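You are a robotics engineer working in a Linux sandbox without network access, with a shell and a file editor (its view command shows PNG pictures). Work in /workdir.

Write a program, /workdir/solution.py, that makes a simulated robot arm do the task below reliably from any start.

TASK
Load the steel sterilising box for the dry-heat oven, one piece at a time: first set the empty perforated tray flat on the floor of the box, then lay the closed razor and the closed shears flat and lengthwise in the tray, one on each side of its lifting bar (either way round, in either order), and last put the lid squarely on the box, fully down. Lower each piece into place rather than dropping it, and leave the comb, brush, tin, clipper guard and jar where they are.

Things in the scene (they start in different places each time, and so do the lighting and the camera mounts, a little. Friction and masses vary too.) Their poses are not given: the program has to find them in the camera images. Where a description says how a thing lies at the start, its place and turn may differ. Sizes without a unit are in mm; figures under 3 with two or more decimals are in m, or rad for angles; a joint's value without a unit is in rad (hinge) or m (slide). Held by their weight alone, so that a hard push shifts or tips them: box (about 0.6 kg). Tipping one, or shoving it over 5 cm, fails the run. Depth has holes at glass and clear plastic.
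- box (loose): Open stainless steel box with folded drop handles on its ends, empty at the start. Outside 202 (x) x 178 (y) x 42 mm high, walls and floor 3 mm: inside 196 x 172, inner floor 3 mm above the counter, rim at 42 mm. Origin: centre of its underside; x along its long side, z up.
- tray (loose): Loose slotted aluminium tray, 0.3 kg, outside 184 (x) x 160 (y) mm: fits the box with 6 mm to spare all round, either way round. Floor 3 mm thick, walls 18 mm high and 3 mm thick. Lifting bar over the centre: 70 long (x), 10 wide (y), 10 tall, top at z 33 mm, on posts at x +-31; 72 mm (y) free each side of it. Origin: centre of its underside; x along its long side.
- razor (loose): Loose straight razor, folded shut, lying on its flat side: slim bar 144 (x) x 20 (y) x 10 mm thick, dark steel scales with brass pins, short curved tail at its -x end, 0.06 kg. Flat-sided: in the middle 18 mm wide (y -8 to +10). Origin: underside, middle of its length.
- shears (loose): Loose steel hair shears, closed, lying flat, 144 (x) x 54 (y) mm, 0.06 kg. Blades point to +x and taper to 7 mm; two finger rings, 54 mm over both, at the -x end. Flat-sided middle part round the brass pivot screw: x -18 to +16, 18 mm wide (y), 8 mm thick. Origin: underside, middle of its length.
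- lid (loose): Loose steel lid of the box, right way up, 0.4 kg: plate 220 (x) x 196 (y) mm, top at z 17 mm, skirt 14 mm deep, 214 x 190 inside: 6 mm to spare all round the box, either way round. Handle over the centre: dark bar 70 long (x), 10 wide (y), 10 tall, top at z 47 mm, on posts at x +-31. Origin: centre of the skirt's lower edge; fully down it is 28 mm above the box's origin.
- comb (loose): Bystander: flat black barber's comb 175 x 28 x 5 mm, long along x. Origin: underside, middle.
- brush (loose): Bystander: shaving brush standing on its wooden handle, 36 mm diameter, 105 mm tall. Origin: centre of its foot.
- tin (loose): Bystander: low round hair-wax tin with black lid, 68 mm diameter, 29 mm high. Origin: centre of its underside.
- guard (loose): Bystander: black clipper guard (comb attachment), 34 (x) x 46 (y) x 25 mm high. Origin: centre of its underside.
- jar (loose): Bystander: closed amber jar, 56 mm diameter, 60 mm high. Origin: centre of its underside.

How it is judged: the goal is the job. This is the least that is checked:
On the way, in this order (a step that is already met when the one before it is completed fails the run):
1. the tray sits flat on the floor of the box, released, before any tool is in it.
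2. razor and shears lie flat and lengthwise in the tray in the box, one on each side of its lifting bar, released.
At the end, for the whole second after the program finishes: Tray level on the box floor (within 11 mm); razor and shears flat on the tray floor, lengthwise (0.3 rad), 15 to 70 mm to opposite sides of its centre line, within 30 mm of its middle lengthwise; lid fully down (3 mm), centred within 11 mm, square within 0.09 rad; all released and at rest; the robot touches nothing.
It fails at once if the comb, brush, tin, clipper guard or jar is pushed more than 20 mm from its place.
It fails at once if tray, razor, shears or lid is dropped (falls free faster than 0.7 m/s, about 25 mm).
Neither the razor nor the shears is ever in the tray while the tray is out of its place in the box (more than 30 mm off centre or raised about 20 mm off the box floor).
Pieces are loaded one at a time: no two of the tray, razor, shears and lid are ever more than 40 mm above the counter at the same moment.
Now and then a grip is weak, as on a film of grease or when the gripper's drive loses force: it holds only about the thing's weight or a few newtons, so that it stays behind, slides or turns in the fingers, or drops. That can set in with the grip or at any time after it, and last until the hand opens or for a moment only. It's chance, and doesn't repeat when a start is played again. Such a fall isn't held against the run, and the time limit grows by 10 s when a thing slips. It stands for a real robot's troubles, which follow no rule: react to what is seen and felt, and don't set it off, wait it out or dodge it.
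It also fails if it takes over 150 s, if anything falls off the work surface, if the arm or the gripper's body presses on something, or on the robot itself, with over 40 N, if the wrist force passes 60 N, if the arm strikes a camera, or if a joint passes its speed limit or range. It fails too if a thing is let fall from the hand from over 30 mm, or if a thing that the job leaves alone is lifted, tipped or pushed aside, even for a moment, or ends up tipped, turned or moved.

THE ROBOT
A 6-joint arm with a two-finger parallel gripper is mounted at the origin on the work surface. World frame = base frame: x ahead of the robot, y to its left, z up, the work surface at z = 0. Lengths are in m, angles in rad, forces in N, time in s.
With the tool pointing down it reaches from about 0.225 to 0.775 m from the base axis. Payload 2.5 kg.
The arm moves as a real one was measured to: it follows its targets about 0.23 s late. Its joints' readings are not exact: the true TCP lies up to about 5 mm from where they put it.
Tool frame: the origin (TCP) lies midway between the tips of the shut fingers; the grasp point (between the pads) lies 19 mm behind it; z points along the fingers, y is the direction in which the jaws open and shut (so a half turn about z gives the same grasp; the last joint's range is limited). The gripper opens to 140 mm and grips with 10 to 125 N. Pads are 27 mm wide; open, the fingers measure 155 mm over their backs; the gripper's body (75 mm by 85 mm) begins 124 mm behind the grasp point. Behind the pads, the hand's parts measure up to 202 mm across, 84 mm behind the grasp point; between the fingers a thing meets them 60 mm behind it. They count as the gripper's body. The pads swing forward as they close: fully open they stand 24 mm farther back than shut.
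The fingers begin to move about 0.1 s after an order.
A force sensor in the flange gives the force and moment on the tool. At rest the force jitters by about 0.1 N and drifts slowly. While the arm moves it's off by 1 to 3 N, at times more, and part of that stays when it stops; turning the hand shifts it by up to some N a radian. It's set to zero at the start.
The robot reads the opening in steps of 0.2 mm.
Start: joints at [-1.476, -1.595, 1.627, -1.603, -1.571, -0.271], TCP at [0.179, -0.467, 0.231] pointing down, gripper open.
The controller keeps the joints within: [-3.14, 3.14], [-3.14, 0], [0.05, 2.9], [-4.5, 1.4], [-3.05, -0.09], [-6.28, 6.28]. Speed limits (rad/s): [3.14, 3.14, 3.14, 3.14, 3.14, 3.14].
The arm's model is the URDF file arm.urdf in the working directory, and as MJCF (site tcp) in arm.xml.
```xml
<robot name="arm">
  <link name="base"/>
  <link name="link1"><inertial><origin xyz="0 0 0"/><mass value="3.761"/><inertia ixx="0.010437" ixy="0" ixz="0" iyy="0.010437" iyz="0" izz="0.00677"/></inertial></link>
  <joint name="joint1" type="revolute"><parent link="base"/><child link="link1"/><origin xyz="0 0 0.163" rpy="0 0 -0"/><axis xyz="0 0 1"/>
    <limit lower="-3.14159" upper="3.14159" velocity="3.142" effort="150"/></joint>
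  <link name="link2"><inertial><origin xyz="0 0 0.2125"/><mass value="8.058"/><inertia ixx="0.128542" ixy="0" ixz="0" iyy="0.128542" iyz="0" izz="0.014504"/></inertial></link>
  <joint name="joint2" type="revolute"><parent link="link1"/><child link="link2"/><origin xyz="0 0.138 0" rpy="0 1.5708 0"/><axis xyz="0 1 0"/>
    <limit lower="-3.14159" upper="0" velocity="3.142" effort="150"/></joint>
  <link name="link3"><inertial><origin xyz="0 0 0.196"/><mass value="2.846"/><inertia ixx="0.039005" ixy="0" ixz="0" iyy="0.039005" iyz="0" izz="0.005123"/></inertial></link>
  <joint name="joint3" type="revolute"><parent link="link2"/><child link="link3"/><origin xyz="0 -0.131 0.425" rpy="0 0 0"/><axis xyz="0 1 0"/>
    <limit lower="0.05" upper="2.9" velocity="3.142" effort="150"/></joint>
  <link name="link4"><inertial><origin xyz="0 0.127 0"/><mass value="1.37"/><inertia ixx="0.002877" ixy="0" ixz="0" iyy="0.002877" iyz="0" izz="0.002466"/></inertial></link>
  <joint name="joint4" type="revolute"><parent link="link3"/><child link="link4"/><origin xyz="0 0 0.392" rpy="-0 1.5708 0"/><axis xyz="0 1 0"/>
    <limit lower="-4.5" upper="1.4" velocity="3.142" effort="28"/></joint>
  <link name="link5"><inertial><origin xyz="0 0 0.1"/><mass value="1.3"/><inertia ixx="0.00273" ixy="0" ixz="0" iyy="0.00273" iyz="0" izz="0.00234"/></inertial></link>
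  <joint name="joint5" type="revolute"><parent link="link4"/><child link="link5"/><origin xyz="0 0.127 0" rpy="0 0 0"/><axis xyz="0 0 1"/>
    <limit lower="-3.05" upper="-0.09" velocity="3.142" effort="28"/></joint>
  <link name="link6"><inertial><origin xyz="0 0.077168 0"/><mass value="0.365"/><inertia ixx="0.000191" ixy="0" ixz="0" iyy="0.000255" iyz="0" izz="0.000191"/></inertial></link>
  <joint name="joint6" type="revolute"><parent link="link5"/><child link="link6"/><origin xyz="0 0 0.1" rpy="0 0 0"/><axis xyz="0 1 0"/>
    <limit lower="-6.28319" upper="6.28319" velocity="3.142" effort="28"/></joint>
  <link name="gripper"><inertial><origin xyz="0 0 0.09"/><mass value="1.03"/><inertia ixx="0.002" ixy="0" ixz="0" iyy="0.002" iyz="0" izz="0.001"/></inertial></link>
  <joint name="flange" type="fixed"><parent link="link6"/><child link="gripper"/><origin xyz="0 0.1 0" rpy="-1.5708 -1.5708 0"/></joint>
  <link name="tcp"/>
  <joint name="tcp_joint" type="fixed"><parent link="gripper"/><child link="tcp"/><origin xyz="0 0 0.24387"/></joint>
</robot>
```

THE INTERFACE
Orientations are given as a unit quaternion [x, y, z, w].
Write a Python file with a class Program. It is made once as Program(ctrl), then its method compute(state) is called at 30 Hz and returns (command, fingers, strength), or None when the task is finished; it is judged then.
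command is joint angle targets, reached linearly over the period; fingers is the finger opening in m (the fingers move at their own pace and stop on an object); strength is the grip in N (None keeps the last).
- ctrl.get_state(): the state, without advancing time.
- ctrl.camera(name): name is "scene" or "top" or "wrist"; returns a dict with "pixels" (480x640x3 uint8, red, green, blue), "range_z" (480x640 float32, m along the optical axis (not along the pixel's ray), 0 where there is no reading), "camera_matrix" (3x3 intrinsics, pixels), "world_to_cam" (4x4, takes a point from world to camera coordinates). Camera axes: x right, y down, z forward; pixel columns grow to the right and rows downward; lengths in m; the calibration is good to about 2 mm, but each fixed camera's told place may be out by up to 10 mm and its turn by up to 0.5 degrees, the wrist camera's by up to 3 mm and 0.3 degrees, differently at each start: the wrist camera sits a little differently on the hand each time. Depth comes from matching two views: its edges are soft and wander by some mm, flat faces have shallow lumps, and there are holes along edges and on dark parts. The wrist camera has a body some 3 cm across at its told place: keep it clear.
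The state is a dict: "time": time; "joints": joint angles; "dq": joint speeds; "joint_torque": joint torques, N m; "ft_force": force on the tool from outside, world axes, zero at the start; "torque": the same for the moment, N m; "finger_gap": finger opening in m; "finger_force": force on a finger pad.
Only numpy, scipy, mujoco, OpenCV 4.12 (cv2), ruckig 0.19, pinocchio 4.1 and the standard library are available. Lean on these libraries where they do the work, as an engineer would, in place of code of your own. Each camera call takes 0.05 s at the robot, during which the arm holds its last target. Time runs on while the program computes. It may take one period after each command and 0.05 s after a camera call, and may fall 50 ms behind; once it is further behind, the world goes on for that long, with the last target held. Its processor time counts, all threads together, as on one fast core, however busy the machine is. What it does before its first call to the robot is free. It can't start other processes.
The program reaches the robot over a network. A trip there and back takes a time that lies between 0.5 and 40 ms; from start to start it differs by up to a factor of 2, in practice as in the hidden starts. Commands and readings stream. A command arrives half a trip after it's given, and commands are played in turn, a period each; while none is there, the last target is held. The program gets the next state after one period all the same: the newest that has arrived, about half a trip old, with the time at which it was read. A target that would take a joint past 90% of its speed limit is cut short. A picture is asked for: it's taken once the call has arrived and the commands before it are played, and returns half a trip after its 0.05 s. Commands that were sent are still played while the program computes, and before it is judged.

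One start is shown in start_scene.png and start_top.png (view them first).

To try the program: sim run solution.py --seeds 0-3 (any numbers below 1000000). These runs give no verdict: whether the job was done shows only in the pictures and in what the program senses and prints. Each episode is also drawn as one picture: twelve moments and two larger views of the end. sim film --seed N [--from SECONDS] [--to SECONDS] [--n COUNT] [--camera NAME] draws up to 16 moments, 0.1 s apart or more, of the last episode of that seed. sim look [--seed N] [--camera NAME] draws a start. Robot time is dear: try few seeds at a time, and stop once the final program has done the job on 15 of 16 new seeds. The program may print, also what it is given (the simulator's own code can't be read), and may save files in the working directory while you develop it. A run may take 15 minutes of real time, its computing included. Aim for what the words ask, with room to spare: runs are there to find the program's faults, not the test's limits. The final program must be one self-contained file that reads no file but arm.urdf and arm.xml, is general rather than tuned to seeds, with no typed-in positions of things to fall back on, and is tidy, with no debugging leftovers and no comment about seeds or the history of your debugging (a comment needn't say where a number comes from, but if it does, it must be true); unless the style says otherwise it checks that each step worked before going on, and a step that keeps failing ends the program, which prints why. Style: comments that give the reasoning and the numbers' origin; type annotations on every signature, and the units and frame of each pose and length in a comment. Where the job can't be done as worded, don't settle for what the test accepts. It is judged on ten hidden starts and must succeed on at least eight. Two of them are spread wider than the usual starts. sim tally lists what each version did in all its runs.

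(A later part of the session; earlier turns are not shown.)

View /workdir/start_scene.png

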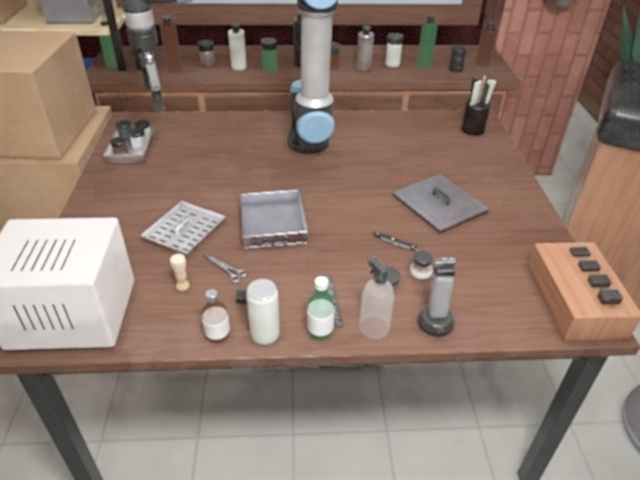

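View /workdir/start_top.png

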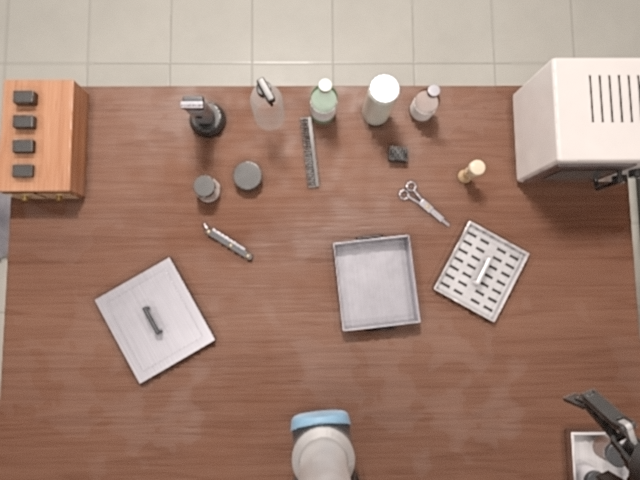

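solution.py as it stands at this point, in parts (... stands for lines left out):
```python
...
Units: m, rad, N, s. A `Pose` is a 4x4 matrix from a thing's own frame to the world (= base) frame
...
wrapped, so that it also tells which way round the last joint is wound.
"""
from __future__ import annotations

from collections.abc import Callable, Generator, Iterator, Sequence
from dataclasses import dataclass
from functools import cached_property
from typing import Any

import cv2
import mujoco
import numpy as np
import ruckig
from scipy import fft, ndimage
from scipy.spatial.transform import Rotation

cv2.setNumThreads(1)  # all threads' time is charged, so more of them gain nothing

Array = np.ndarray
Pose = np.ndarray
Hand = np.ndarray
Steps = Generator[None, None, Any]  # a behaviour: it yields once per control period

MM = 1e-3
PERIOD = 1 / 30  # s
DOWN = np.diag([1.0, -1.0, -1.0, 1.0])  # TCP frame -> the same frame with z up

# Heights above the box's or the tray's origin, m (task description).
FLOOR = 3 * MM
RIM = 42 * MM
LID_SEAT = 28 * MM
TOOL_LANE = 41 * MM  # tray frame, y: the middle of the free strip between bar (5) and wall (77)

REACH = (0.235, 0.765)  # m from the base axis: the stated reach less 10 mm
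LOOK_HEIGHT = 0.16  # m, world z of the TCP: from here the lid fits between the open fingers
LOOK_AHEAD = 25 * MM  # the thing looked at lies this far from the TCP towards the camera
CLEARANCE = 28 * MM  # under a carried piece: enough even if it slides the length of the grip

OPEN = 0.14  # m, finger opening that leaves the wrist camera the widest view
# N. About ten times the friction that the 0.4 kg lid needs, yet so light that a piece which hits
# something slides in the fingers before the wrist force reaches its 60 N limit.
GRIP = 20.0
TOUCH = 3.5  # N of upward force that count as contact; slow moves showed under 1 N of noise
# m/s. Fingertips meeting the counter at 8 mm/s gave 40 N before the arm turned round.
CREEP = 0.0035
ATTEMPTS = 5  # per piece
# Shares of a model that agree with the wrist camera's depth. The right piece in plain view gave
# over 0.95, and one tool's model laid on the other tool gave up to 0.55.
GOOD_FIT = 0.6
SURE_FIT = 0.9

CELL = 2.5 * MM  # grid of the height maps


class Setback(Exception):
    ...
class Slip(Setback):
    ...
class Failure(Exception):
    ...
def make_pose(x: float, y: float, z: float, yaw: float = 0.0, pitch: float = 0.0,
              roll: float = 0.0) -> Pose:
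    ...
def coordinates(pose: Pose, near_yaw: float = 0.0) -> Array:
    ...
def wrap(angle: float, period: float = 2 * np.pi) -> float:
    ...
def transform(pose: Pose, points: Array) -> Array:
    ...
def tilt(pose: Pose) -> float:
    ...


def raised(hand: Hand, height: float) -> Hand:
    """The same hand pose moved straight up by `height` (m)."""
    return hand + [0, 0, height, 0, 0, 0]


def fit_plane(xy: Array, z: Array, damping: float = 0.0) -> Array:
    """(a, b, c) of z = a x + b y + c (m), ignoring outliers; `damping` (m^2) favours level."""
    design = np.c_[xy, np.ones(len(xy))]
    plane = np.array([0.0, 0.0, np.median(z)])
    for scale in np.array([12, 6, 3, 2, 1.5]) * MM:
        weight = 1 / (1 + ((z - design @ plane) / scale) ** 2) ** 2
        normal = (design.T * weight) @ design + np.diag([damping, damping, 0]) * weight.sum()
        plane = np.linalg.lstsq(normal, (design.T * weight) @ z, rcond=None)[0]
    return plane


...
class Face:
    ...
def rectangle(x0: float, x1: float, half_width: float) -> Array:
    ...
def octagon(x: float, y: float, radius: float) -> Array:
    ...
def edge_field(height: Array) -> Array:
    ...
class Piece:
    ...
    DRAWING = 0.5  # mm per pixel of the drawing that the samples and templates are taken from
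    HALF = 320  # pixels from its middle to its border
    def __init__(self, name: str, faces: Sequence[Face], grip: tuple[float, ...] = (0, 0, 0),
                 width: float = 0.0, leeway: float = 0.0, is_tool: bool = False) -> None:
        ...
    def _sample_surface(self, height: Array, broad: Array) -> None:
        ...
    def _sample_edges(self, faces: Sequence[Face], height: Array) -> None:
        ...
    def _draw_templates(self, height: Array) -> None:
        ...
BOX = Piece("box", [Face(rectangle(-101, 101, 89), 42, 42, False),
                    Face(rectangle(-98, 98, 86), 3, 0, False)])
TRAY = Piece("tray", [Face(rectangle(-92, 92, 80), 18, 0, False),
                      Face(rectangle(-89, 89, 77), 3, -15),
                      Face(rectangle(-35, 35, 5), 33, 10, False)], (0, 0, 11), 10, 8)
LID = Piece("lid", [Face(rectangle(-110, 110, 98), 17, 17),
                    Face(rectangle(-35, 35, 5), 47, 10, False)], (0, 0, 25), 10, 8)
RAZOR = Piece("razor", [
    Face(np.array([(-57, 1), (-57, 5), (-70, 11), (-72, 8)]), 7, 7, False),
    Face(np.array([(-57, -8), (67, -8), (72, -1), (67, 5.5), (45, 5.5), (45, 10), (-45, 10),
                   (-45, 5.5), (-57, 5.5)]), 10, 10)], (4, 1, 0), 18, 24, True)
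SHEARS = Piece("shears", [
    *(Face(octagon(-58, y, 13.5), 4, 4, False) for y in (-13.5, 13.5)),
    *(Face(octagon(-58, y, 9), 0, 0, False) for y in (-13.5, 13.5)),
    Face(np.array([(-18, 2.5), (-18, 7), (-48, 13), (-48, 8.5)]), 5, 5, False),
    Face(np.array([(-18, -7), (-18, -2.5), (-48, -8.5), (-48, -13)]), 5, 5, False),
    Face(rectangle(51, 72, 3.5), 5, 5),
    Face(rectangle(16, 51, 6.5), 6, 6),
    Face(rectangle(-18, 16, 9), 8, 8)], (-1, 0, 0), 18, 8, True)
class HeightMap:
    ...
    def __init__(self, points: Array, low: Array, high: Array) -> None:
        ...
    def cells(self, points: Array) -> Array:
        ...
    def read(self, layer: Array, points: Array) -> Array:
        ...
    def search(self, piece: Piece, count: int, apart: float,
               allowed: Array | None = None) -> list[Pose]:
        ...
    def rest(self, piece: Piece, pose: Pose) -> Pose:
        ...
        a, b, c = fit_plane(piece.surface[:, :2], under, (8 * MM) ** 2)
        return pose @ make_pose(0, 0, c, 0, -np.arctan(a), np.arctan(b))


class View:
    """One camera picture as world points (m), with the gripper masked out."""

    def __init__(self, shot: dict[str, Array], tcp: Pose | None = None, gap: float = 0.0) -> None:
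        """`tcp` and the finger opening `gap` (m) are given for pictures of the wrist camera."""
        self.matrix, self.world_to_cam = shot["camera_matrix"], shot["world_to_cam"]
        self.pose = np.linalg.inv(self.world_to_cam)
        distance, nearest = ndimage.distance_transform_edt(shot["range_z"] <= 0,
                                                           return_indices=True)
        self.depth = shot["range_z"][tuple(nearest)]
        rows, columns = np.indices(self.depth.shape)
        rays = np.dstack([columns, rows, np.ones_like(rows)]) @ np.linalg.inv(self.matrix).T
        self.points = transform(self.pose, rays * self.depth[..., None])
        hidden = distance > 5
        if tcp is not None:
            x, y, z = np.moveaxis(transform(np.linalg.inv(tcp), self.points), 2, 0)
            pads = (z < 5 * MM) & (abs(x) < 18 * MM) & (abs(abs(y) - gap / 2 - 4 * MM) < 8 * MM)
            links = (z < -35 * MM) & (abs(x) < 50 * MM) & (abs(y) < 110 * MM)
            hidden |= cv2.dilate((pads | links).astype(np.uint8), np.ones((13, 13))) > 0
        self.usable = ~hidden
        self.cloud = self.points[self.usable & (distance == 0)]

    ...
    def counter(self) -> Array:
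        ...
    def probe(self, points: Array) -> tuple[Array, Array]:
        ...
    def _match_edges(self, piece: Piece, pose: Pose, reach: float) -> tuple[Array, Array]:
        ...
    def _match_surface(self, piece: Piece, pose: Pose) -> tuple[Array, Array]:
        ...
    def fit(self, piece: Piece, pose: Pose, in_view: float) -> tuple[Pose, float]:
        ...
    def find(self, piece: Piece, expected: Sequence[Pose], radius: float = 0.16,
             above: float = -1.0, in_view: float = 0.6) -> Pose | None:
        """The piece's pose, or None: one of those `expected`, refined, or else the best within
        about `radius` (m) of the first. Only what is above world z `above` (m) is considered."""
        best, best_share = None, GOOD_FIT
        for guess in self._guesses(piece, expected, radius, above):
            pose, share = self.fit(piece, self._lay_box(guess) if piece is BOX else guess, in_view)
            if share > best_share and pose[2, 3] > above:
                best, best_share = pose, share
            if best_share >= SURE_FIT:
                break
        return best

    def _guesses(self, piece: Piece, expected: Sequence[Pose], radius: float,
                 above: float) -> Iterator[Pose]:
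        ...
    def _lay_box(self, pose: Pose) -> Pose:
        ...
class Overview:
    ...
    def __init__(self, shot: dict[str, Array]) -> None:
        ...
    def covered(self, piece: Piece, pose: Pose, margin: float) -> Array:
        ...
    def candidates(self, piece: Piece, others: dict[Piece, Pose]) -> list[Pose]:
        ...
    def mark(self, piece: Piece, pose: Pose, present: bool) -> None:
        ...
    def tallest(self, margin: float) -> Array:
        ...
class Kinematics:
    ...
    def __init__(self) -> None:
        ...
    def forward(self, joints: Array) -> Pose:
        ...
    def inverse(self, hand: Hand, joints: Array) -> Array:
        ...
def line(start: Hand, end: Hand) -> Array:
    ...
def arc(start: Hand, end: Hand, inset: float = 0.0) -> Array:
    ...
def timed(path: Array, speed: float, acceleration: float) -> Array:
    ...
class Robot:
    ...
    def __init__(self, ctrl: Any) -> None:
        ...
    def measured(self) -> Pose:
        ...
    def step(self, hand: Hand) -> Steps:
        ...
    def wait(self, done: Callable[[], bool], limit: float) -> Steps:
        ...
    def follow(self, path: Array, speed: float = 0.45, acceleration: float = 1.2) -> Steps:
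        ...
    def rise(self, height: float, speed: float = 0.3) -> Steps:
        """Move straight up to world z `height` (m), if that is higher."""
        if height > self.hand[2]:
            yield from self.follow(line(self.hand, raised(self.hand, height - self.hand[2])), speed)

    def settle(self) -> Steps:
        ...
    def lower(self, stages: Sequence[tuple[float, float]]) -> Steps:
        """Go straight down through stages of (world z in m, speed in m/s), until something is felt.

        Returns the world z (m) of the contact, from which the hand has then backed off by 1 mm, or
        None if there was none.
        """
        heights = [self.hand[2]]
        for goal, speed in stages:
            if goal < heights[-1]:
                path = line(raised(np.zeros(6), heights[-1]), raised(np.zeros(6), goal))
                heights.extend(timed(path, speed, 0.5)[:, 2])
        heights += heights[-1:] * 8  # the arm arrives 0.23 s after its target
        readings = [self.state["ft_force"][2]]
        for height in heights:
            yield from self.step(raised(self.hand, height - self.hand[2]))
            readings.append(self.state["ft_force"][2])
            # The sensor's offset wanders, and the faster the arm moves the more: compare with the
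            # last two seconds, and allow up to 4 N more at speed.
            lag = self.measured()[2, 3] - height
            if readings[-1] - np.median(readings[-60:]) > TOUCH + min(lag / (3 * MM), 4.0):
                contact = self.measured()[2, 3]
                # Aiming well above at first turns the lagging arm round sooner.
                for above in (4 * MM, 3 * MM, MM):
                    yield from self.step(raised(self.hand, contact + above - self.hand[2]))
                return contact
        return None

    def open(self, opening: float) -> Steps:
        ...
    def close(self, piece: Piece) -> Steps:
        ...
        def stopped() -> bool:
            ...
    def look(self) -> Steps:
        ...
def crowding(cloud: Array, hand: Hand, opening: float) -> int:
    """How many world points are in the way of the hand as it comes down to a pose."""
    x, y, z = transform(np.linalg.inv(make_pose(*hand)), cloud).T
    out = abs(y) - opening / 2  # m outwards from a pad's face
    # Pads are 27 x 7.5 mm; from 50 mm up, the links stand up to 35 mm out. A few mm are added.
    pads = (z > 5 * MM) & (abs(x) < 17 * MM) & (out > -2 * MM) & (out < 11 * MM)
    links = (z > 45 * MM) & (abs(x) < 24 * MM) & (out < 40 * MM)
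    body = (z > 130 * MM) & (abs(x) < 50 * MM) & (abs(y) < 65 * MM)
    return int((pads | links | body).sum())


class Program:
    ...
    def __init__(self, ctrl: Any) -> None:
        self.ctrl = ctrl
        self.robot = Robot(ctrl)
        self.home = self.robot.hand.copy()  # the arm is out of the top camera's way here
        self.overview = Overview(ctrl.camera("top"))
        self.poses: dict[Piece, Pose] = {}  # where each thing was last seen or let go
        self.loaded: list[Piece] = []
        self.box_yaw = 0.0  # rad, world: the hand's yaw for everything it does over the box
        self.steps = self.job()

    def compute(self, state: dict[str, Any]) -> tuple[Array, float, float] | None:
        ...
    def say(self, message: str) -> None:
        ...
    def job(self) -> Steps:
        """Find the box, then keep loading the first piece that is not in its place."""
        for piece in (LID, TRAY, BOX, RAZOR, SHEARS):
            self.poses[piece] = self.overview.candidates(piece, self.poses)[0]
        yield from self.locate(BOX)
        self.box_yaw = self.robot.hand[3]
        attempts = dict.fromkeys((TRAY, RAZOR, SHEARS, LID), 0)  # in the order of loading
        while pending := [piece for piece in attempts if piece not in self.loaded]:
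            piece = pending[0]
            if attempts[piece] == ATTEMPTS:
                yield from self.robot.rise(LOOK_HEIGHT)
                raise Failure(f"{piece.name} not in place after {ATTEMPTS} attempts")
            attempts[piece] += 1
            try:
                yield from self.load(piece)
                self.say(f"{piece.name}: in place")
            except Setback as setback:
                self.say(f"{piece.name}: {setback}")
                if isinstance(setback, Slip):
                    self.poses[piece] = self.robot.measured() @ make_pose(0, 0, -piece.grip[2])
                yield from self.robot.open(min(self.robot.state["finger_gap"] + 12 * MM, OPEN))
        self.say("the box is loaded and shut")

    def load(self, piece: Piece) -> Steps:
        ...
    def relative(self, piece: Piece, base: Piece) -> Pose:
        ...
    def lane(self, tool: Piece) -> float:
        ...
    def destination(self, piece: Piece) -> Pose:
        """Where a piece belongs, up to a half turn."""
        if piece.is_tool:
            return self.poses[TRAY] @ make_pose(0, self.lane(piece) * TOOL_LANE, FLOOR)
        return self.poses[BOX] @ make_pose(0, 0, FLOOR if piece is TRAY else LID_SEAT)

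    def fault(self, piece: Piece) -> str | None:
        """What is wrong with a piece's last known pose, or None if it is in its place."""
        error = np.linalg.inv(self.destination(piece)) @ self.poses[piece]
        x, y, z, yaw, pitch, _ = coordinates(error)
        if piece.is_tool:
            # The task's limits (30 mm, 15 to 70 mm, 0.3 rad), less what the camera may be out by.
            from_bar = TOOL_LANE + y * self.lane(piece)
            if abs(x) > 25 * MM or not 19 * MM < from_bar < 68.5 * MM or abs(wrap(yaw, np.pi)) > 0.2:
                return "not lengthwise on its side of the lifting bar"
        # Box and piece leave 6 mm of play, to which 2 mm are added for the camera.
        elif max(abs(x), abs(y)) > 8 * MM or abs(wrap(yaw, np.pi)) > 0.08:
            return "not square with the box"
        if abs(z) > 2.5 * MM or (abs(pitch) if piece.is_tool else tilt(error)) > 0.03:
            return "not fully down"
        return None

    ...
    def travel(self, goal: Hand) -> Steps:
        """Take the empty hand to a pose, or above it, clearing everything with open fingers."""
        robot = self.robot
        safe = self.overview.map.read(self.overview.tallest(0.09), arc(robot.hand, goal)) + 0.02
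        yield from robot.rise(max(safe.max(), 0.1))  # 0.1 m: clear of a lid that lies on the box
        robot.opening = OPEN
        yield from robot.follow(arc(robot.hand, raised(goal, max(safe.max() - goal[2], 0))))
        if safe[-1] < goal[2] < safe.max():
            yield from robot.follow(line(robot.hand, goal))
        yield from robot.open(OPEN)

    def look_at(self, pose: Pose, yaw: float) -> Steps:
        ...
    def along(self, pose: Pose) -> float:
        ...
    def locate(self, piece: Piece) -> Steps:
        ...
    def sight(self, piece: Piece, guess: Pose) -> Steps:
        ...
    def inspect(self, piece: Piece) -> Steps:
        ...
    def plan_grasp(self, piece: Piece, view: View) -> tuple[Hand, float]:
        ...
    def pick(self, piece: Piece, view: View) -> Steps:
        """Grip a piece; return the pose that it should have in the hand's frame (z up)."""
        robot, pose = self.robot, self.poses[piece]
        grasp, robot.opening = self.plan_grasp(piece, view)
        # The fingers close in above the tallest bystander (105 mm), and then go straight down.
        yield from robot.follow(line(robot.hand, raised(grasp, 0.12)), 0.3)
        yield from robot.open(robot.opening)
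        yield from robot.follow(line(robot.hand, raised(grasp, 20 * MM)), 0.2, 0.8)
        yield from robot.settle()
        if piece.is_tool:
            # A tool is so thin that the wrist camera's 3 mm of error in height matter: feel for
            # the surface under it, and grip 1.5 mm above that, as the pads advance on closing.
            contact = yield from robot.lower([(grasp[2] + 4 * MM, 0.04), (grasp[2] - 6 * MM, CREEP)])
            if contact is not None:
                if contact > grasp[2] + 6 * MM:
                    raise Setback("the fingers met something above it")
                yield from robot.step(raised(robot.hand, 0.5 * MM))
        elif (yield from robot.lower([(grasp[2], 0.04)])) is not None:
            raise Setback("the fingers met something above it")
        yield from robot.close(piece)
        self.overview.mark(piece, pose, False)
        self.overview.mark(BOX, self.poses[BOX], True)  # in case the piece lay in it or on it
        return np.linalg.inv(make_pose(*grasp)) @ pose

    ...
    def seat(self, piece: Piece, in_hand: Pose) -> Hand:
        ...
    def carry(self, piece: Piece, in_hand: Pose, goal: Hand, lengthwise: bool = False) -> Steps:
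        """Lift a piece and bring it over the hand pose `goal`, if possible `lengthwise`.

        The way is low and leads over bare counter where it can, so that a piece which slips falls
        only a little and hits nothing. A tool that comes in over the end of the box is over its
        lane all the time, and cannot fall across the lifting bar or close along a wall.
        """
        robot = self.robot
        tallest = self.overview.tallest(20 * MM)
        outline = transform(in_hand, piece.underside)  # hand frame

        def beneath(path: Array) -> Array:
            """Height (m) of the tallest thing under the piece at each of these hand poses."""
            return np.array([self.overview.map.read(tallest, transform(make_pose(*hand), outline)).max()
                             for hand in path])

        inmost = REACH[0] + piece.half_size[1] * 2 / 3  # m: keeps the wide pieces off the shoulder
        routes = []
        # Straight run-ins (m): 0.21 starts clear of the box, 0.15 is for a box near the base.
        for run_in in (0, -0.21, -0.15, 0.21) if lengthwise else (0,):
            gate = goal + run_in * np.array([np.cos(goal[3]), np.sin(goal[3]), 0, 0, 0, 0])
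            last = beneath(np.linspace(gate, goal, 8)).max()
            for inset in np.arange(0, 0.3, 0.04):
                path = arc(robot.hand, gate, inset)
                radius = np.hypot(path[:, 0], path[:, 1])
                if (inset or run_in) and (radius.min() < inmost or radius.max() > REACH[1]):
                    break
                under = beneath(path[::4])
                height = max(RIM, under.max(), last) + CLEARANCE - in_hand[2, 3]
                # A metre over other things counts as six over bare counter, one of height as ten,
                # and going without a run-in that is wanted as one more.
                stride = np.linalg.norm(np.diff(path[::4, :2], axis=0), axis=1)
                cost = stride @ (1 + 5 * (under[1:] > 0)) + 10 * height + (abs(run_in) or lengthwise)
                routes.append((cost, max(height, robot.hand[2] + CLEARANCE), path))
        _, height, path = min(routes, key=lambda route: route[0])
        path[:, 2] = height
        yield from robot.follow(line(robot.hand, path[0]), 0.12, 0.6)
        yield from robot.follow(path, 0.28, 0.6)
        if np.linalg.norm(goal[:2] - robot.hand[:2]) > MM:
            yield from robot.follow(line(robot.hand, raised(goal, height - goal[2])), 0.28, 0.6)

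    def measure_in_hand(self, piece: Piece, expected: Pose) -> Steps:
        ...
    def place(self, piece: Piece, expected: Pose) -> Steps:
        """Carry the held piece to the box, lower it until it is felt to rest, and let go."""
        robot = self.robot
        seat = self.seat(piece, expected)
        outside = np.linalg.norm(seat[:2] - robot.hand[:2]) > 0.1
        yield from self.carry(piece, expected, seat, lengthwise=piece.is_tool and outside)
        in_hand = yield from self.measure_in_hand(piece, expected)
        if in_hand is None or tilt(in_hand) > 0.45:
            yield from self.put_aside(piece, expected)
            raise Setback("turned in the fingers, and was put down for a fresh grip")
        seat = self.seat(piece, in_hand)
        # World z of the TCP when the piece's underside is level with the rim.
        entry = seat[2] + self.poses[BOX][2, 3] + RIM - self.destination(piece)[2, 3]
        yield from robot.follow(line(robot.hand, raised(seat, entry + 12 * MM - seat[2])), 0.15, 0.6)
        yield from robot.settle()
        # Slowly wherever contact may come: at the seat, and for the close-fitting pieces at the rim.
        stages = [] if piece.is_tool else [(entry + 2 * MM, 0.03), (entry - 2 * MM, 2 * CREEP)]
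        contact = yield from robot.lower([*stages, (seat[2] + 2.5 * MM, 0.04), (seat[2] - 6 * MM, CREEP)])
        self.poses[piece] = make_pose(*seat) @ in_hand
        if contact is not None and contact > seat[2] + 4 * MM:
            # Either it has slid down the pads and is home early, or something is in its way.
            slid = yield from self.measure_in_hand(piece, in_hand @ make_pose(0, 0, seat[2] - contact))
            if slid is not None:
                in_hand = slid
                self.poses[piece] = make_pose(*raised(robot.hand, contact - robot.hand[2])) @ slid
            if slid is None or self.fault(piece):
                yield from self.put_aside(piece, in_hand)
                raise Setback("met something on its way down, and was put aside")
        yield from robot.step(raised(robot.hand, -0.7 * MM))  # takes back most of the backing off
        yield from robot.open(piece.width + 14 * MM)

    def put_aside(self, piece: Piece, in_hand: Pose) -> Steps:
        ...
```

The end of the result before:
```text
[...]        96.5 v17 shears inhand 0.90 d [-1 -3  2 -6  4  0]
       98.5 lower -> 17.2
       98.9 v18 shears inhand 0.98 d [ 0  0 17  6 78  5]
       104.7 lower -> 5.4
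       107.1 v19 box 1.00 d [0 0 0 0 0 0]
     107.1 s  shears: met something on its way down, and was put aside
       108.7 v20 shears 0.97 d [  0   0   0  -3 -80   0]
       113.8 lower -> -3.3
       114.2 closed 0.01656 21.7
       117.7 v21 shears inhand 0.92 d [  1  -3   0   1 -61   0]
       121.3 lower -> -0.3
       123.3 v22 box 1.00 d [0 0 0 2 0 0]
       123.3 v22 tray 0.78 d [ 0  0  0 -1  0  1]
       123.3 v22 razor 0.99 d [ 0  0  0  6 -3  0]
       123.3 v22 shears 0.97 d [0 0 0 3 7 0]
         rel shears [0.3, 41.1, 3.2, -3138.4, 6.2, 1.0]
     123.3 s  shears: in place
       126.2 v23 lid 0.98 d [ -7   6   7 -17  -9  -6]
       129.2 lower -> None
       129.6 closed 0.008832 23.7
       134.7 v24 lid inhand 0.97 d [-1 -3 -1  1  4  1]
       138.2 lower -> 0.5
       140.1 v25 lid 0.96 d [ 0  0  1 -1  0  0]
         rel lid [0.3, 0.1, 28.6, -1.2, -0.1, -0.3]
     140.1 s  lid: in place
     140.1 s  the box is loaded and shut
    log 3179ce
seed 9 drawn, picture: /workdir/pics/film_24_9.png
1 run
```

```bash
cd /workdir; python - <<'E'
import re
s=open('solution.py').read()
def rep(a,b):
    global s
    assert s.count(a)==1,a
    s=s.replace(a,b)
def between(a,b,new):
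    global s
    i=s.index(a); j=s.index(b,i); s=s[:i]+new+s[j:]
between("        if piece.is_tool:\n            # A tool is so thin","        yield from robot.close(piece)",'''        # A tool is so thin that the wrist camera's error in height matters: feel for the surface
        # under it, and grip 1.5 mm above that, as the pads advance on closing.
        feel = [(grasp[2] + 3.5 * MM, 0.04), (grasp[2] - 8 * MM, CREEP)]
        contact = yield from robot.lower(feel if piece.is_tool else [(grasp[2], 0.04)])
        if contact is not None:
            if not piece.is_tool or contact > grasp[2] + 6 * MM:
                raise Setback("the fingers met something above it")
            if tilt(pose) < 0.05:
                self.height_error = contact - grasp[2]
        if piece.is_tool:  # no contact: it is propped up on something, so go by the last contact
            surface = grasp[2] + self.height_error if contact is None else contact
            yield from robot.follow(line(robot.hand, at_height(robot.hand, surface + 1.5 * MM)))
            yield from robot.settle()
''')
rep('''        self.steps = self.job()''','''        self.height_error = 0.0  # m: world z at which a surface was felt, less that of its picture
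        self.steps = self.job()''')
rep('''                yield from self.robot.open(min(self.robot.state["finger_gap"] + 12 * MM, OPEN))
''','''                gap = max(self.robot.state["finger_gap"], piece.width)
                yield from self.robot.open(min(gap + 6 * MM, OPEN))
''')
rep('''def fit_plane(''','''def at_height(hand: Hand, z: float) -> Hand:
    """The same hand pose at world height `z` (m)."""
    return raised(hand, z - hand[2])


def fit_plane(''')
rep("raised(self.hand, height - self.hand[2])), speed)","at_height(self.hand, height)), speed)")
rep("self.step(raised(self.hand, height - self.hand[2]))","self.step(at_height(self.hand, height))")
rep("raised(self.hand, contact + above - self.hand[2])","at_height(self.hand, contact + above)")
rep("line(raised(np.zeros(6), heights[-1]), raised(np.zeros(6), goal))","line(at_height(self.hand, heights[-1]), at_height(self.hand, goal))")
rep("raised(goal, max(safe.max() - goal[2], 0))","at_height(goal, max(safe.max(), goal[2]))")
rep("raised(goal, height - goal[2])","at_height(goal, height)")
rep("raised(seat, entry + 12 * MM - seat[2])","at_height(seat, entry + 12 * MM)")
rep("raised(robot.hand, contact - robot.hand[2])","at_height(robot.hand, contact)")
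rep('''Steps = Generator[None, None, Any]  # a behaviour: it yields once per control period''','''Result = TypeVar("Result")
Steps = Generator[None, None, Result]  # a behaviour: it yields once per control period''')
rep("from typing import Any","from typing import Any, TypeVar")
ret=dict(lower="float | None",look="View",look_at="View",locate="View",sight="View | None",pick="Pose",measure_in_hand="Pose | None")
s=re.sub(r"def (\w+)(\([^\n]*\)) -> Steps:",lambda m:f"def {m[1]}{m[2]} -> Steps[{ret.get(m[1],'None')}]:",s)
between("# N. About ten times","GRIP = ",'''# N. Five times the 0.4 kg lid's weight, yet light, so that a piece which hits something can slide
# in the fingers rather than drive the wrist force up to its 60 N limit.
''')
rep("gave\n# over 0.95, and","gave\n# about 0.95, and")
rep("stand up to 35 mm out","stand about 35 mm out")
open('solution.py','w').write(s)
E
awk 'length>100{print FILENAME": "FNR": "length}' solution.py; python -m pyflakes solution.py 2>/dev/null; cat -n solution.py | sed -n '1,75p;195,400p'
```

```bash
cd /workdir; awk 'length>100{print FNR": "$0}' solution.py
```

```text
solution.py: 305: 101
solution.py: 353: 102
solution.py: 404: 101
solution.py: 486: 101
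solution.py: 525: 102
solution.py: 774: 101
solution.py: 911: 102
solution.py: 924: 104
solution.py: 943: 101
solution.py: 980: 101
solution.py: 982: 106
solution.py: 986: 103
     1	"""Load the sterilising box: tray, razor, shears, then the lid.
     2	
     3	The top camera finds each piece roughly; the wrist camera measures it, by fitting its outline to
     4	the depth picture. Tray and lid have only 6 mm to spare, less than the errors of the camera mount
     5	and the joints together. So the box and the piece in the hand are both measured by the wrist
     6	camera with the hand turned the same way, which makes those errors cancel. Every piece is looked
     7	at again after its release, and one that slipped or lies wrong is picked up where it is.
     8	
     9	Units: m, rad, N, s. A `Pose` is a 4x4 matrix from a thing's own frame to the world (= base) frame
    10	unless its comment names other frames. A `Hand` is the TCP as (x, y, z, yaw, pitch, roll) in the
    11	world, all angles zero when it points down with the wrist camera towards +x; its yaw is not
    12	wrapped, so that it also tells which way round the last joint is wound.
    13	"""
    14	from __future__ import annotations
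    15	
    16	from collections.abc import Callable, Generator, Iterator, Sequence
    17	from dataclasses import dataclass
    18	from functools import cached_property
    19	from typing import Any, TypeVar
    20	
    21	import cv2
    22	import mujoco
    23	import numpy as np
    24	import ruckig
    25	from scipy import fft, ndimage
    26	from scipy.spatial.transform import Rotation
    27	
    28	cv2.setNumThreads(1)  # all threads' time is charged, so more of them gain nothing
    29	
    30	Array = np.ndarray
    31	Pose = np.ndarray
    32	Hand = np.ndarray
    33	Result = TypeVar("Result")
    34	Steps = Generator[None, None, Result]  # a behaviour: it yields once per control period
    35	
    36	MM = 1e-3
    37	PERIOD = 1 / 30  # s
    38	DOWN = np.diag([1.0, -1.0, -1.0, 1.0])  # TCP frame -> the same frame with z up
    39	
    40	# Heights above the box's or the tray's origin, m (task description).
    41	FLOOR = 3 * MM
    42	RIM = 42 * MM
    43	LID_SEAT = 28 * MM
    44	TOOL_LANE = 41 * MM  # tray frame, y: the middle of the free strip between bar (5) and wall (77)
    45	
    46	REACH = (0.235, 0.765)  # m from the base axis: the stated reach less 10 mm
    47	LOOK_HEIGHT = 0.16  # m, world z of the TCP: from here the lid fits between the open fingers
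    48	LOOK_AHEAD = 25 * MM  # the thing looked at lies this far from the TCP towards the camera
    49	CLEARANCE = 28 * MM  # under a carried piece: enough even if it slides the length of the grip
    50	
    51	OPEN = 0.14  # m, finger opening that leaves the wrist camera the widest view
    52	# N. Five times the 0.4 kg lid's weight, yet light, so that a piece which hits something can slide
    53	# in the fingers rather than drive the wrist force up to its 60 N limit.
    54	GRIP = 20.0
    55	TOUCH = 3.5  # N of upward force that count as contact; slow moves showed under 1 N of noise
    56	# m/s. Fingertips meeting the counter at 8 mm/s gave 40 N before the arm turned round.
    57	CREEP = 0.0035
    58	ATTEMPTS = 5  # per piece
    59	# Shares of a model that agree with the wrist camera's depth. The right piece in plain view gave
    60	# about 0.95, and one tool's model laid on the other tool gave up to 0.55.
    61	GOOD_FIT = 0.6
    62	SURE_FIT = 0.9
    63	
    64	CELL = 2.5 * MM  # grid of the height maps
    65	
    66	
    67	class Setback(Exception):
    68	    """A step did not work, but may if it is tried again."""
    69	
    70	
    71	class Slip(Setback):
    72	    """The piece has left the fingers."""
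    73	
    74	
    75	class Failure(Exception):
   195	        cells = np.argwhere((flat & broad)[::stride, ::stride]) * stride
   196	        self.surface = np.c_[(cells - self.HALF) * self.DRAWING * MM, height[tuple(cells.T)]]
   197	
   198	    def _sample_edges(self, faces: Sequence[Face], height: Array) -> None:
   199	        """Points along the upper edges of the steps, each with its downhill direction and depth."""
   200	        rows = []
   201	        for face in (face for face in faces if face.side):
   202	            for start, end in zip(face.corners, np.roll(face.corners, -1, 0)):
   203	                length = np.linalg.norm(end - start)
   204	                downhill = np.sign(face.side) * np.array([1, -1]) * (end - start)[::-1] / length
   205	                count = int(np.ceil(length / 3))
   206	                for share in (np.arange(count) + 0.5) / count:
   207	                    point = start + share * (end - start)
   208	                    top = face.top - min(face.side, 0)
   209	                    beyond = np.rint((point + 3 * downhill) / self.DRAWING).astype(int) + self.HALF
   210	                    if height[tuple(beyond)] < (top - 2.5) * MM:  # else it abuts another face
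   211	                        rows.append([*point * MM, top * MM, *downhill, 0, abs(face.side) * MM])
   212	        table = np.array(rows)
   213	        self.edges, self.downhill, self.drop = table[:, :3], table[:, 3:6], table[:, 6]
   214	
   215	    def _draw_templates(self, height: Array) -> None:
   216	        """(yaw, edge field, support) on the height maps' grid for every 5 degrees of yaw."""
   217	        scale = self.DRAWING * MM / CELL
   218	        smooth = cv2.GaussianBlur(height, (0, 0), 0.5 / scale)
   219	        radius = int(np.linalg.norm(np.argwhere(height > 0) - self.HALF, axis=1).max() * scale) + 4
   220	        self.templates = []
   221	        for degrees in range(0, 360 if self.is_tool else 180, 5):
   222	            warp = cv2.getRotationMatrix2D((self.HALF, self.HALF), degrees, scale)
   223	            warp[:, 2] += radius - self.HALF
   224	            turned = cv2.warpAffine(smooth, warp, (2 * radius + 1,) * 2)
   225	            support = cv2.dilate((turned > 0.5 * MM).astype(np.float32), np.ones((3, 3)))
   226	            self.templates.append((np.radians(degrees), edge_field(turned), support))
   227	
   228	
   229	# Sizes are from the task description; the tools' finer outlines were measured in wrist pictures.
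   230	# The box is fitted by its rim's outside and the tray by its walls' inside, as these stay in view
   231	# with the one inside the other. The fingertips stop 8 mm above the tray's floor and the lid's
   232	# plate, which puts the bar at the middle of the pads, and go down to the underside of a tool.
   233	BOX = Piece("box", [Face(rectangle(-101, 101, 89), 42, 42, False),
   234	                    Face(rectangle(-98, 98, 86), 3, 0, False)])
   235	TRAY = Piece("tray", [Face(rectangle(-92, 92, 80), 18, 0, False),
   236	                      Face(rectangle(-89, 89, 77), 3, -15),
   237	                      Face(rectangle(-35, 35, 5), 33, 10, False)], (0, 0, 11), 10, 8)
   238	LID = Piece("lid", [Face(rectangle(-110, 110, 98), 17, 17),
   239	                    Face(rectangle(-35, 35, 5), 47, 10, False)], (0, 0, 25), 10, 8)
   240	RAZOR = Piece("razor", [
   241	    Face(np.array([(-57, 1), (-57, 5), (-70, 11), (-72, 8)]), 7, 7, False),
   242	    Face(np.array([(-57, -8), (67, -8), (72, -1), (67, 5.5), (45, 5.5), (45, 10), (-45, 10),
   243	                   (-45, 5.5), (-57, 5.5)]), 10, 10)], (4, 1, 0), 18, 24, True)
   244	SHEARS = Piece("shears", [
   245	    *(Face(octagon(-58, y, 13.5), 4, 4, False) for y in (-13.5, 13.5)),
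   246	    *(Face(octagon(-58, y, 9), 0, 0, False) for y in (-13.5, 13.5)),
   247	    Face(np.array([(-18, 2.5), (-18, 7), (-48, 13), (-48, 8.5)]), 5, 5, False),
   248	    Face(np.array([(-18, -7), (-18, -2.5), (-48, -8.5), (-48, -13)]), 5, 5, False),
   249	    Face(rectangle(51, 72, 3.5), 5, 5),
   250	    Face(rectangle(16, 51, 6.5), 6, 6),
   251	    Face(rectangle(-18, 16, 9), 8, 8)], (-1, 0, 0), 18, 8, True)
   252	
   253	
   254	# -------------------------------------------------------------------------------------- perception
   255	
   256	class HeightMap:
   257	    """Heights (m) on a square grid in the world's xy plane, indexed [x, y]."""
   258	
   259	    def __init__(self, points: Array, low: Array, high: Array) -> None:
   260	        """From world points (n, 3), over the rectangle with the xy corners `low` and `high`."""
   261	        self.low = np.asarray(low)
   262	        shape = tuple(np.ceil((high - self.low) / CELL).astype(int))
   263	        cells = self.cells(points)
   264	        inside = ((cells >= 0) & (cells < shape)).all(1)
   265	        height = np.full(shape, -np.inf, np.float32)
   266	        np.maximum.at(height, tuple(cells[inside].T), points[inside, 2].astype(np.float32))
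   267	        distance, nearest = ndimage.distance_transform_edt(np.isinf(height), return_indices=True)
   268	        self.height = np.nan_to_num(height[tuple(nearest)], neginf=0.0)
   269	        self.seen = distance < 2
   270	
   271	    def cells(self, points: Array) -> Array:
   272	        """Grid indices (..., 2) of world points."""
   273	        return np.rint((points[..., :2] - self.low) / CELL).astype(int)
   274	
   275	    def read(self, layer: Array, points: Array) -> Array:
   276	        """Values of a layer of this grid under world points; beyond it, those at its border."""
   277	        cells = np.clip(self.cells(points), 0, np.array(layer.shape) - 1)
   278	        return layer[cells[..., 0], cells[..., 1]]
   279	
   280	    def search(self, piece: Piece, count: int, apart: float,
   281	               allowed: Array | None = None) -> list[Pose]:
   282	        """The `count` level poses at which the piece's edges best match the map's, best first.
   283	
   284	        Poses that differ by less than `apart` (m), at the middle and the ends, count as one.
   285	        """
   286	        field = edge_field(self.height) * self.seen
   287	        (rows, columns), radius = self.height.shape, len(piece.templates[0][2]) // 2
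   288	        size = [fft.next_fast_len(n + radius, real=True) for n in (rows, columns)]
   289	        spectra = fft.rfft2([*field, (field ** 2).sum(0)], size)
   290	        scores = np.empty((len(piece.templates), rows, columns), np.float32)
   291	        for score, (_, template, support) in zip(scores, piece.templates):
   292	            # Correlation is convolution with the mirrored template; the map's spectra are reused.
   293	            mirrored = np.array([*template, support])[:, ::-1, ::-1]
   294	            product = spectra * fft.fft(fft.rfft(mirrored, size[1]), size[0], axis=1)
   295	            common, energy = fft.irfft2([product[0] + product[1], product[2]], size)[
   296	                :, radius:radius + rows, radius:radius + columns]
   297	            # Dice's coefficient: edges the model lacks count against a match as missing ones do.
   298	            score[:] = 2 * common / (energy + (template ** 2).sum())
   299	        if allowed is not None:
   300	            scores *= allowed
   301	        cells, turns = round(apart / CELL), round(apart / piece.half_size[0] / np.radians(5))
   302	        poses = []
   303	        for _ in range(count):
   304	            turn, i, j = np.unravel_index(scores.argmax(), scores.shape)
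   305	            poses.append(make_pose(*self.low + CELL * np.array([i, j]), 0, piece.templates[turn][0]))
   306	            scores[np.arange(turn - turns, turn + turns + 1) % len(scores),
   307	                   max(i - cells, 0):i + cells + 1, max(j - cells, 0):j + cells + 1] = 0
   308	        return poses
   309	
   310	    def rest(self, piece: Piece, pose: Pose) -> Pose:
   311	        """A level pose at z = 0, raised and tilted until the piece's faces lie on the map."""
   312	        under = self.read(self.height, transform(pose, piece.surface)) - piece.surface[:, 2]
   313	        a, b, c = fit_plane(piece.surface[:, :2], under, (8 * MM) ** 2)
   314	        return pose @ make_pose(0, 0, c, 0, -np.arctan(a), np.arctan(b))
   315	
   316	
   317	class View:
   318	    """One camera picture as world points (m), with the gripper masked out."""
   319	
   320	    def __init__(self, shot: dict[str, Array], tcp: Pose | None = None, gap: float = 0.0) -> None:
   321	        """`tcp` and the finger opening `gap` (m) are given for pictures of the wrist camera."""
   322	        self.matrix, self.world_to_cam = shot["camera_matrix"], shot["world_to_cam"]
   323	        self.pose = np.linalg.inv(self.world_to_cam)
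   324	        distance, nearest = ndimage.distance_transform_edt(shot["range_z"] <= 0,
   325	                                                           return_indices=True)
   326	        self.depth = shot["range_z"][tuple(nearest)]
   327	        rows, columns = np.indices(self.depth.shape)
   328	        rays = np.dstack([columns, rows, np.ones_like(rows)]) @ np.linalg.inv(self.matrix).T
   329	        self.points = transform(self.pose, rays * self.depth[..., None])
   330	        hidden = distance > 5
   331	        if tcp is not None:
   332	            x, y, z = np.moveaxis(transform(np.linalg.inv(tcp), self.points), 2, 0)
   333	            pads = (z < 5 * MM) & (abs(x) < 18 * MM) & (abs(abs(y) - gap / 2 - 4 * MM) < 8 * MM)
   334	            links = (z < -35 * MM) & (abs(x) < 50 * MM) & (abs(y) < 110 * MM)
   335	            hidden |= cv2.dilate((pads | links).astype(np.uint8), np.ones((13, 13))) > 0
   336	        self.usable = ~hidden
   337	        self.cloud = self.points[self.usable & (distance == 0)]
   338	
   339	    @cached_property
   340	    def counter(self) -> Array:
   341	        """The counter's plane z = a x + b y + c (world, m) as this picture shows it."""
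   342	        points = self.cloud[::50]
   343	        points = points[abs(points[:, 2]) < 20 * MM]
   344	        # The counter is the lowest surface; floors and the lid's plate may take up more room.
   345	        points = points[points[:, 2] < np.percentile(points[:, 2], 85)]
   346	        return fit_plane(points[:, :2], points[:, 2])
   347	
   348	    def probe(self, points: Array) -> tuple[Array, Array]:
   349	        """For world points (n, m, 3): how far the surface seen lies in front of each along the
   350	        optical axis (m), and whether the picture can tell."""
   351	        projected = transform(self.world_to_cam, points) @ self.matrix.T
   352	        pixels = (projected[..., :2] / projected[..., 2:]).astype(np.float32)
   353	        depth = cv2.remap(self.depth, pixels, None, cv2.INTER_LINEAR, borderMode=cv2.BORDER_REPLICATE)
   354	        known = cv2.remap(self.usable.astype(np.uint8), pixels, None, cv2.INTER_NEAREST)
   355	        return projected[..., 2] - depth, known > 0
   356	
   357	    def _match_edges(self, piece: Piece, pose: Pose, reach: float) -> tuple[Array, Array]:
   358	        """For each edge point in view: how it moves across its edge with a twist of the piece,
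   359	        and how far (m) the nearest depth step within `reach` is, infinite if there is none."""
   360	        rays = piece.edges - transform(np.linalg.inv(pose), self.pose[:3, 3])
   361	        lean = (piece.downhill * rays).sum(1) / rays[:, 2]  # positive where the side face shows
   362	        # A side face that shows is a ramp in the picture, and its middle is what can be found.
   363	        sink = np.where(lean > 0, piece.drop / 2, 0)
   364	        points = piece.edges - np.outer(sink, [0, 0, 1])
   365	        offsets = np.arange(-reach - 2 * MM, reach + 2.1 * MM, 0.5 * MM)
   366	        height, known = self.probe(
   367	            transform(pose, points[:, None] + piece.downhill[:, None] * offsets[:, None]))
   368	        fall = height[:, :-6] - height[:, 6:]  # over 3 mm, about the width of the depth's blur
   369	        peak = (fall[:, 1:-1] >= fall[:, :-2]) & (fall[:, 1:-1] > fall[:, 2:])
   370	        steep = fall[:, 1:-1] > 0.25 * np.minimum(piece.drop, 20 * MM)[:, None]
   371	        at_height = abs(height[:, 1:-7] - sink[:, None]) < reach + 0.4 * piece.drop[:, None]
   372	        found = np.where(peak & steep & at_height, offsets[4:-4], np.inf)
   373	        error = found[np.arange(len(found)), abs(found).argmin(1)]
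   374	        across = piece.downhill - np.outer(lean, [0, 0, 1])
   375	        use = known.all(1) & (lean * piece.drop < 7 * MM)
   376	        return np.c_[across, np.cross(points, across)][use], error[use]
   377	
   378	    def _match_surface(self, piece: Piece, pose: Pose) -> tuple[Array, Array]:
   379	        """For each surface point in view: how it rises with a twist of the piece, and how far (m)
   380	        the surface seen is above it."""
   381	        if not len(piece.surface):
   382	            return np.empty((0, 6)), np.empty(0)
   383	        height, known = self.probe(transform(pose, piece.surface)[None])
   384	        up = np.tile([0.0, 0.0, 1.0], (len(piece.surface), 1))
   385	        return np.c_[up, np.cross(piece.surface, up)][known[0]], height[0][known[0]]
   386	
   387	    def fit(self, piece: Piece, pose: Pose, in_view: float) -> tuple[Pose, float]:
   388	        """Refine a pose that is right to about 8 mm; also give the share of the model that fits.
   389	
   390	        Hidden edges count as misfits only if less than the share `in_view` of all edges shows.
   391	        """
   392	        # The box stays on the counter, and a tool is too narrow to show its roll.
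   393	        free = [0, 1, 5] if piece is BOX else [0, 1, 2, 4, 5] if piece.is_tool else list(range(6))
   394	        damping = np.array([1, 1, 1, 1e-3, 1e-3, 1e-3])[free]  # holds what the view leaves open
   395	        for reach in np.array([9, 7, 5, 4, 3, 3, 3]) * MM:
   396	            edge_rows, edge_error = self._match_edges(piece, pose, reach)
   397	            face_rows, face_error = self._match_surface(piece, pose)
   398	            rows = np.vstack([edge_rows, face_rows])[:, free]
   399	            error = np.clip(np.r_[edge_error, face_error], -1, 1)
   400	            weighted = rows.T * np.maximum(1 - (error / (1.3 * reach)) ** 2, 0) ** 2  # Tukey
```

```text
305:             poses.append(make_pose(*self.low + CELL * np.array([i, j]), 0, piece.templates[turn][0]))
353:         depth = cv2.remap(self.depth, pixels, None, cv2.INTER_LINEAR, borderMode=cv2.BORDER_REPLICATE)
404:         edges = np.sum(abs(edge_error) < 2.2 * MM) / max(len(edge_error), in_view * len(piece.edges))
486:             self.things[cells] = np.maximum(self.things[cells], pose[2, 3] + piece.edges[:, 2].max())
525:         if (joints < self.model.jnt_range[:, 0]).any() or (joints > self.model.jnt_range[:, 1]).any():
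774:             if abs(x) > 25 * MM or not 19 * MM < from_bar < 68.5 * MM or abs(wrap(yaw, np.pi)) > 0.2:
911:     def carry(self, piece: Piece, in_hand: Pose, goal: Hand, lengthwise: bool = False) -> Steps[None]:
924:             return np.array([self.overview.map.read(tallest, transform(make_pose(*hand), outline)).max()
943:                 cost = stride @ (1 + 5 * (under[1:] > 0)) + 10 * height + (abs(run_in) or lengthwise)
980:         # Slowly wherever contact may come: at the seat, and for the close-fitting pieces at the rim.
982:         contact = yield from robot.lower([*stages, (seat[2] + 2.5 * MM, 0.04), (seat[2] - 6 * MM, CREEP)])
986:             slid = yield from self.measure_in_hand(piece, in_hand @ make_pose(0, 0, seat[2] - contact))
```

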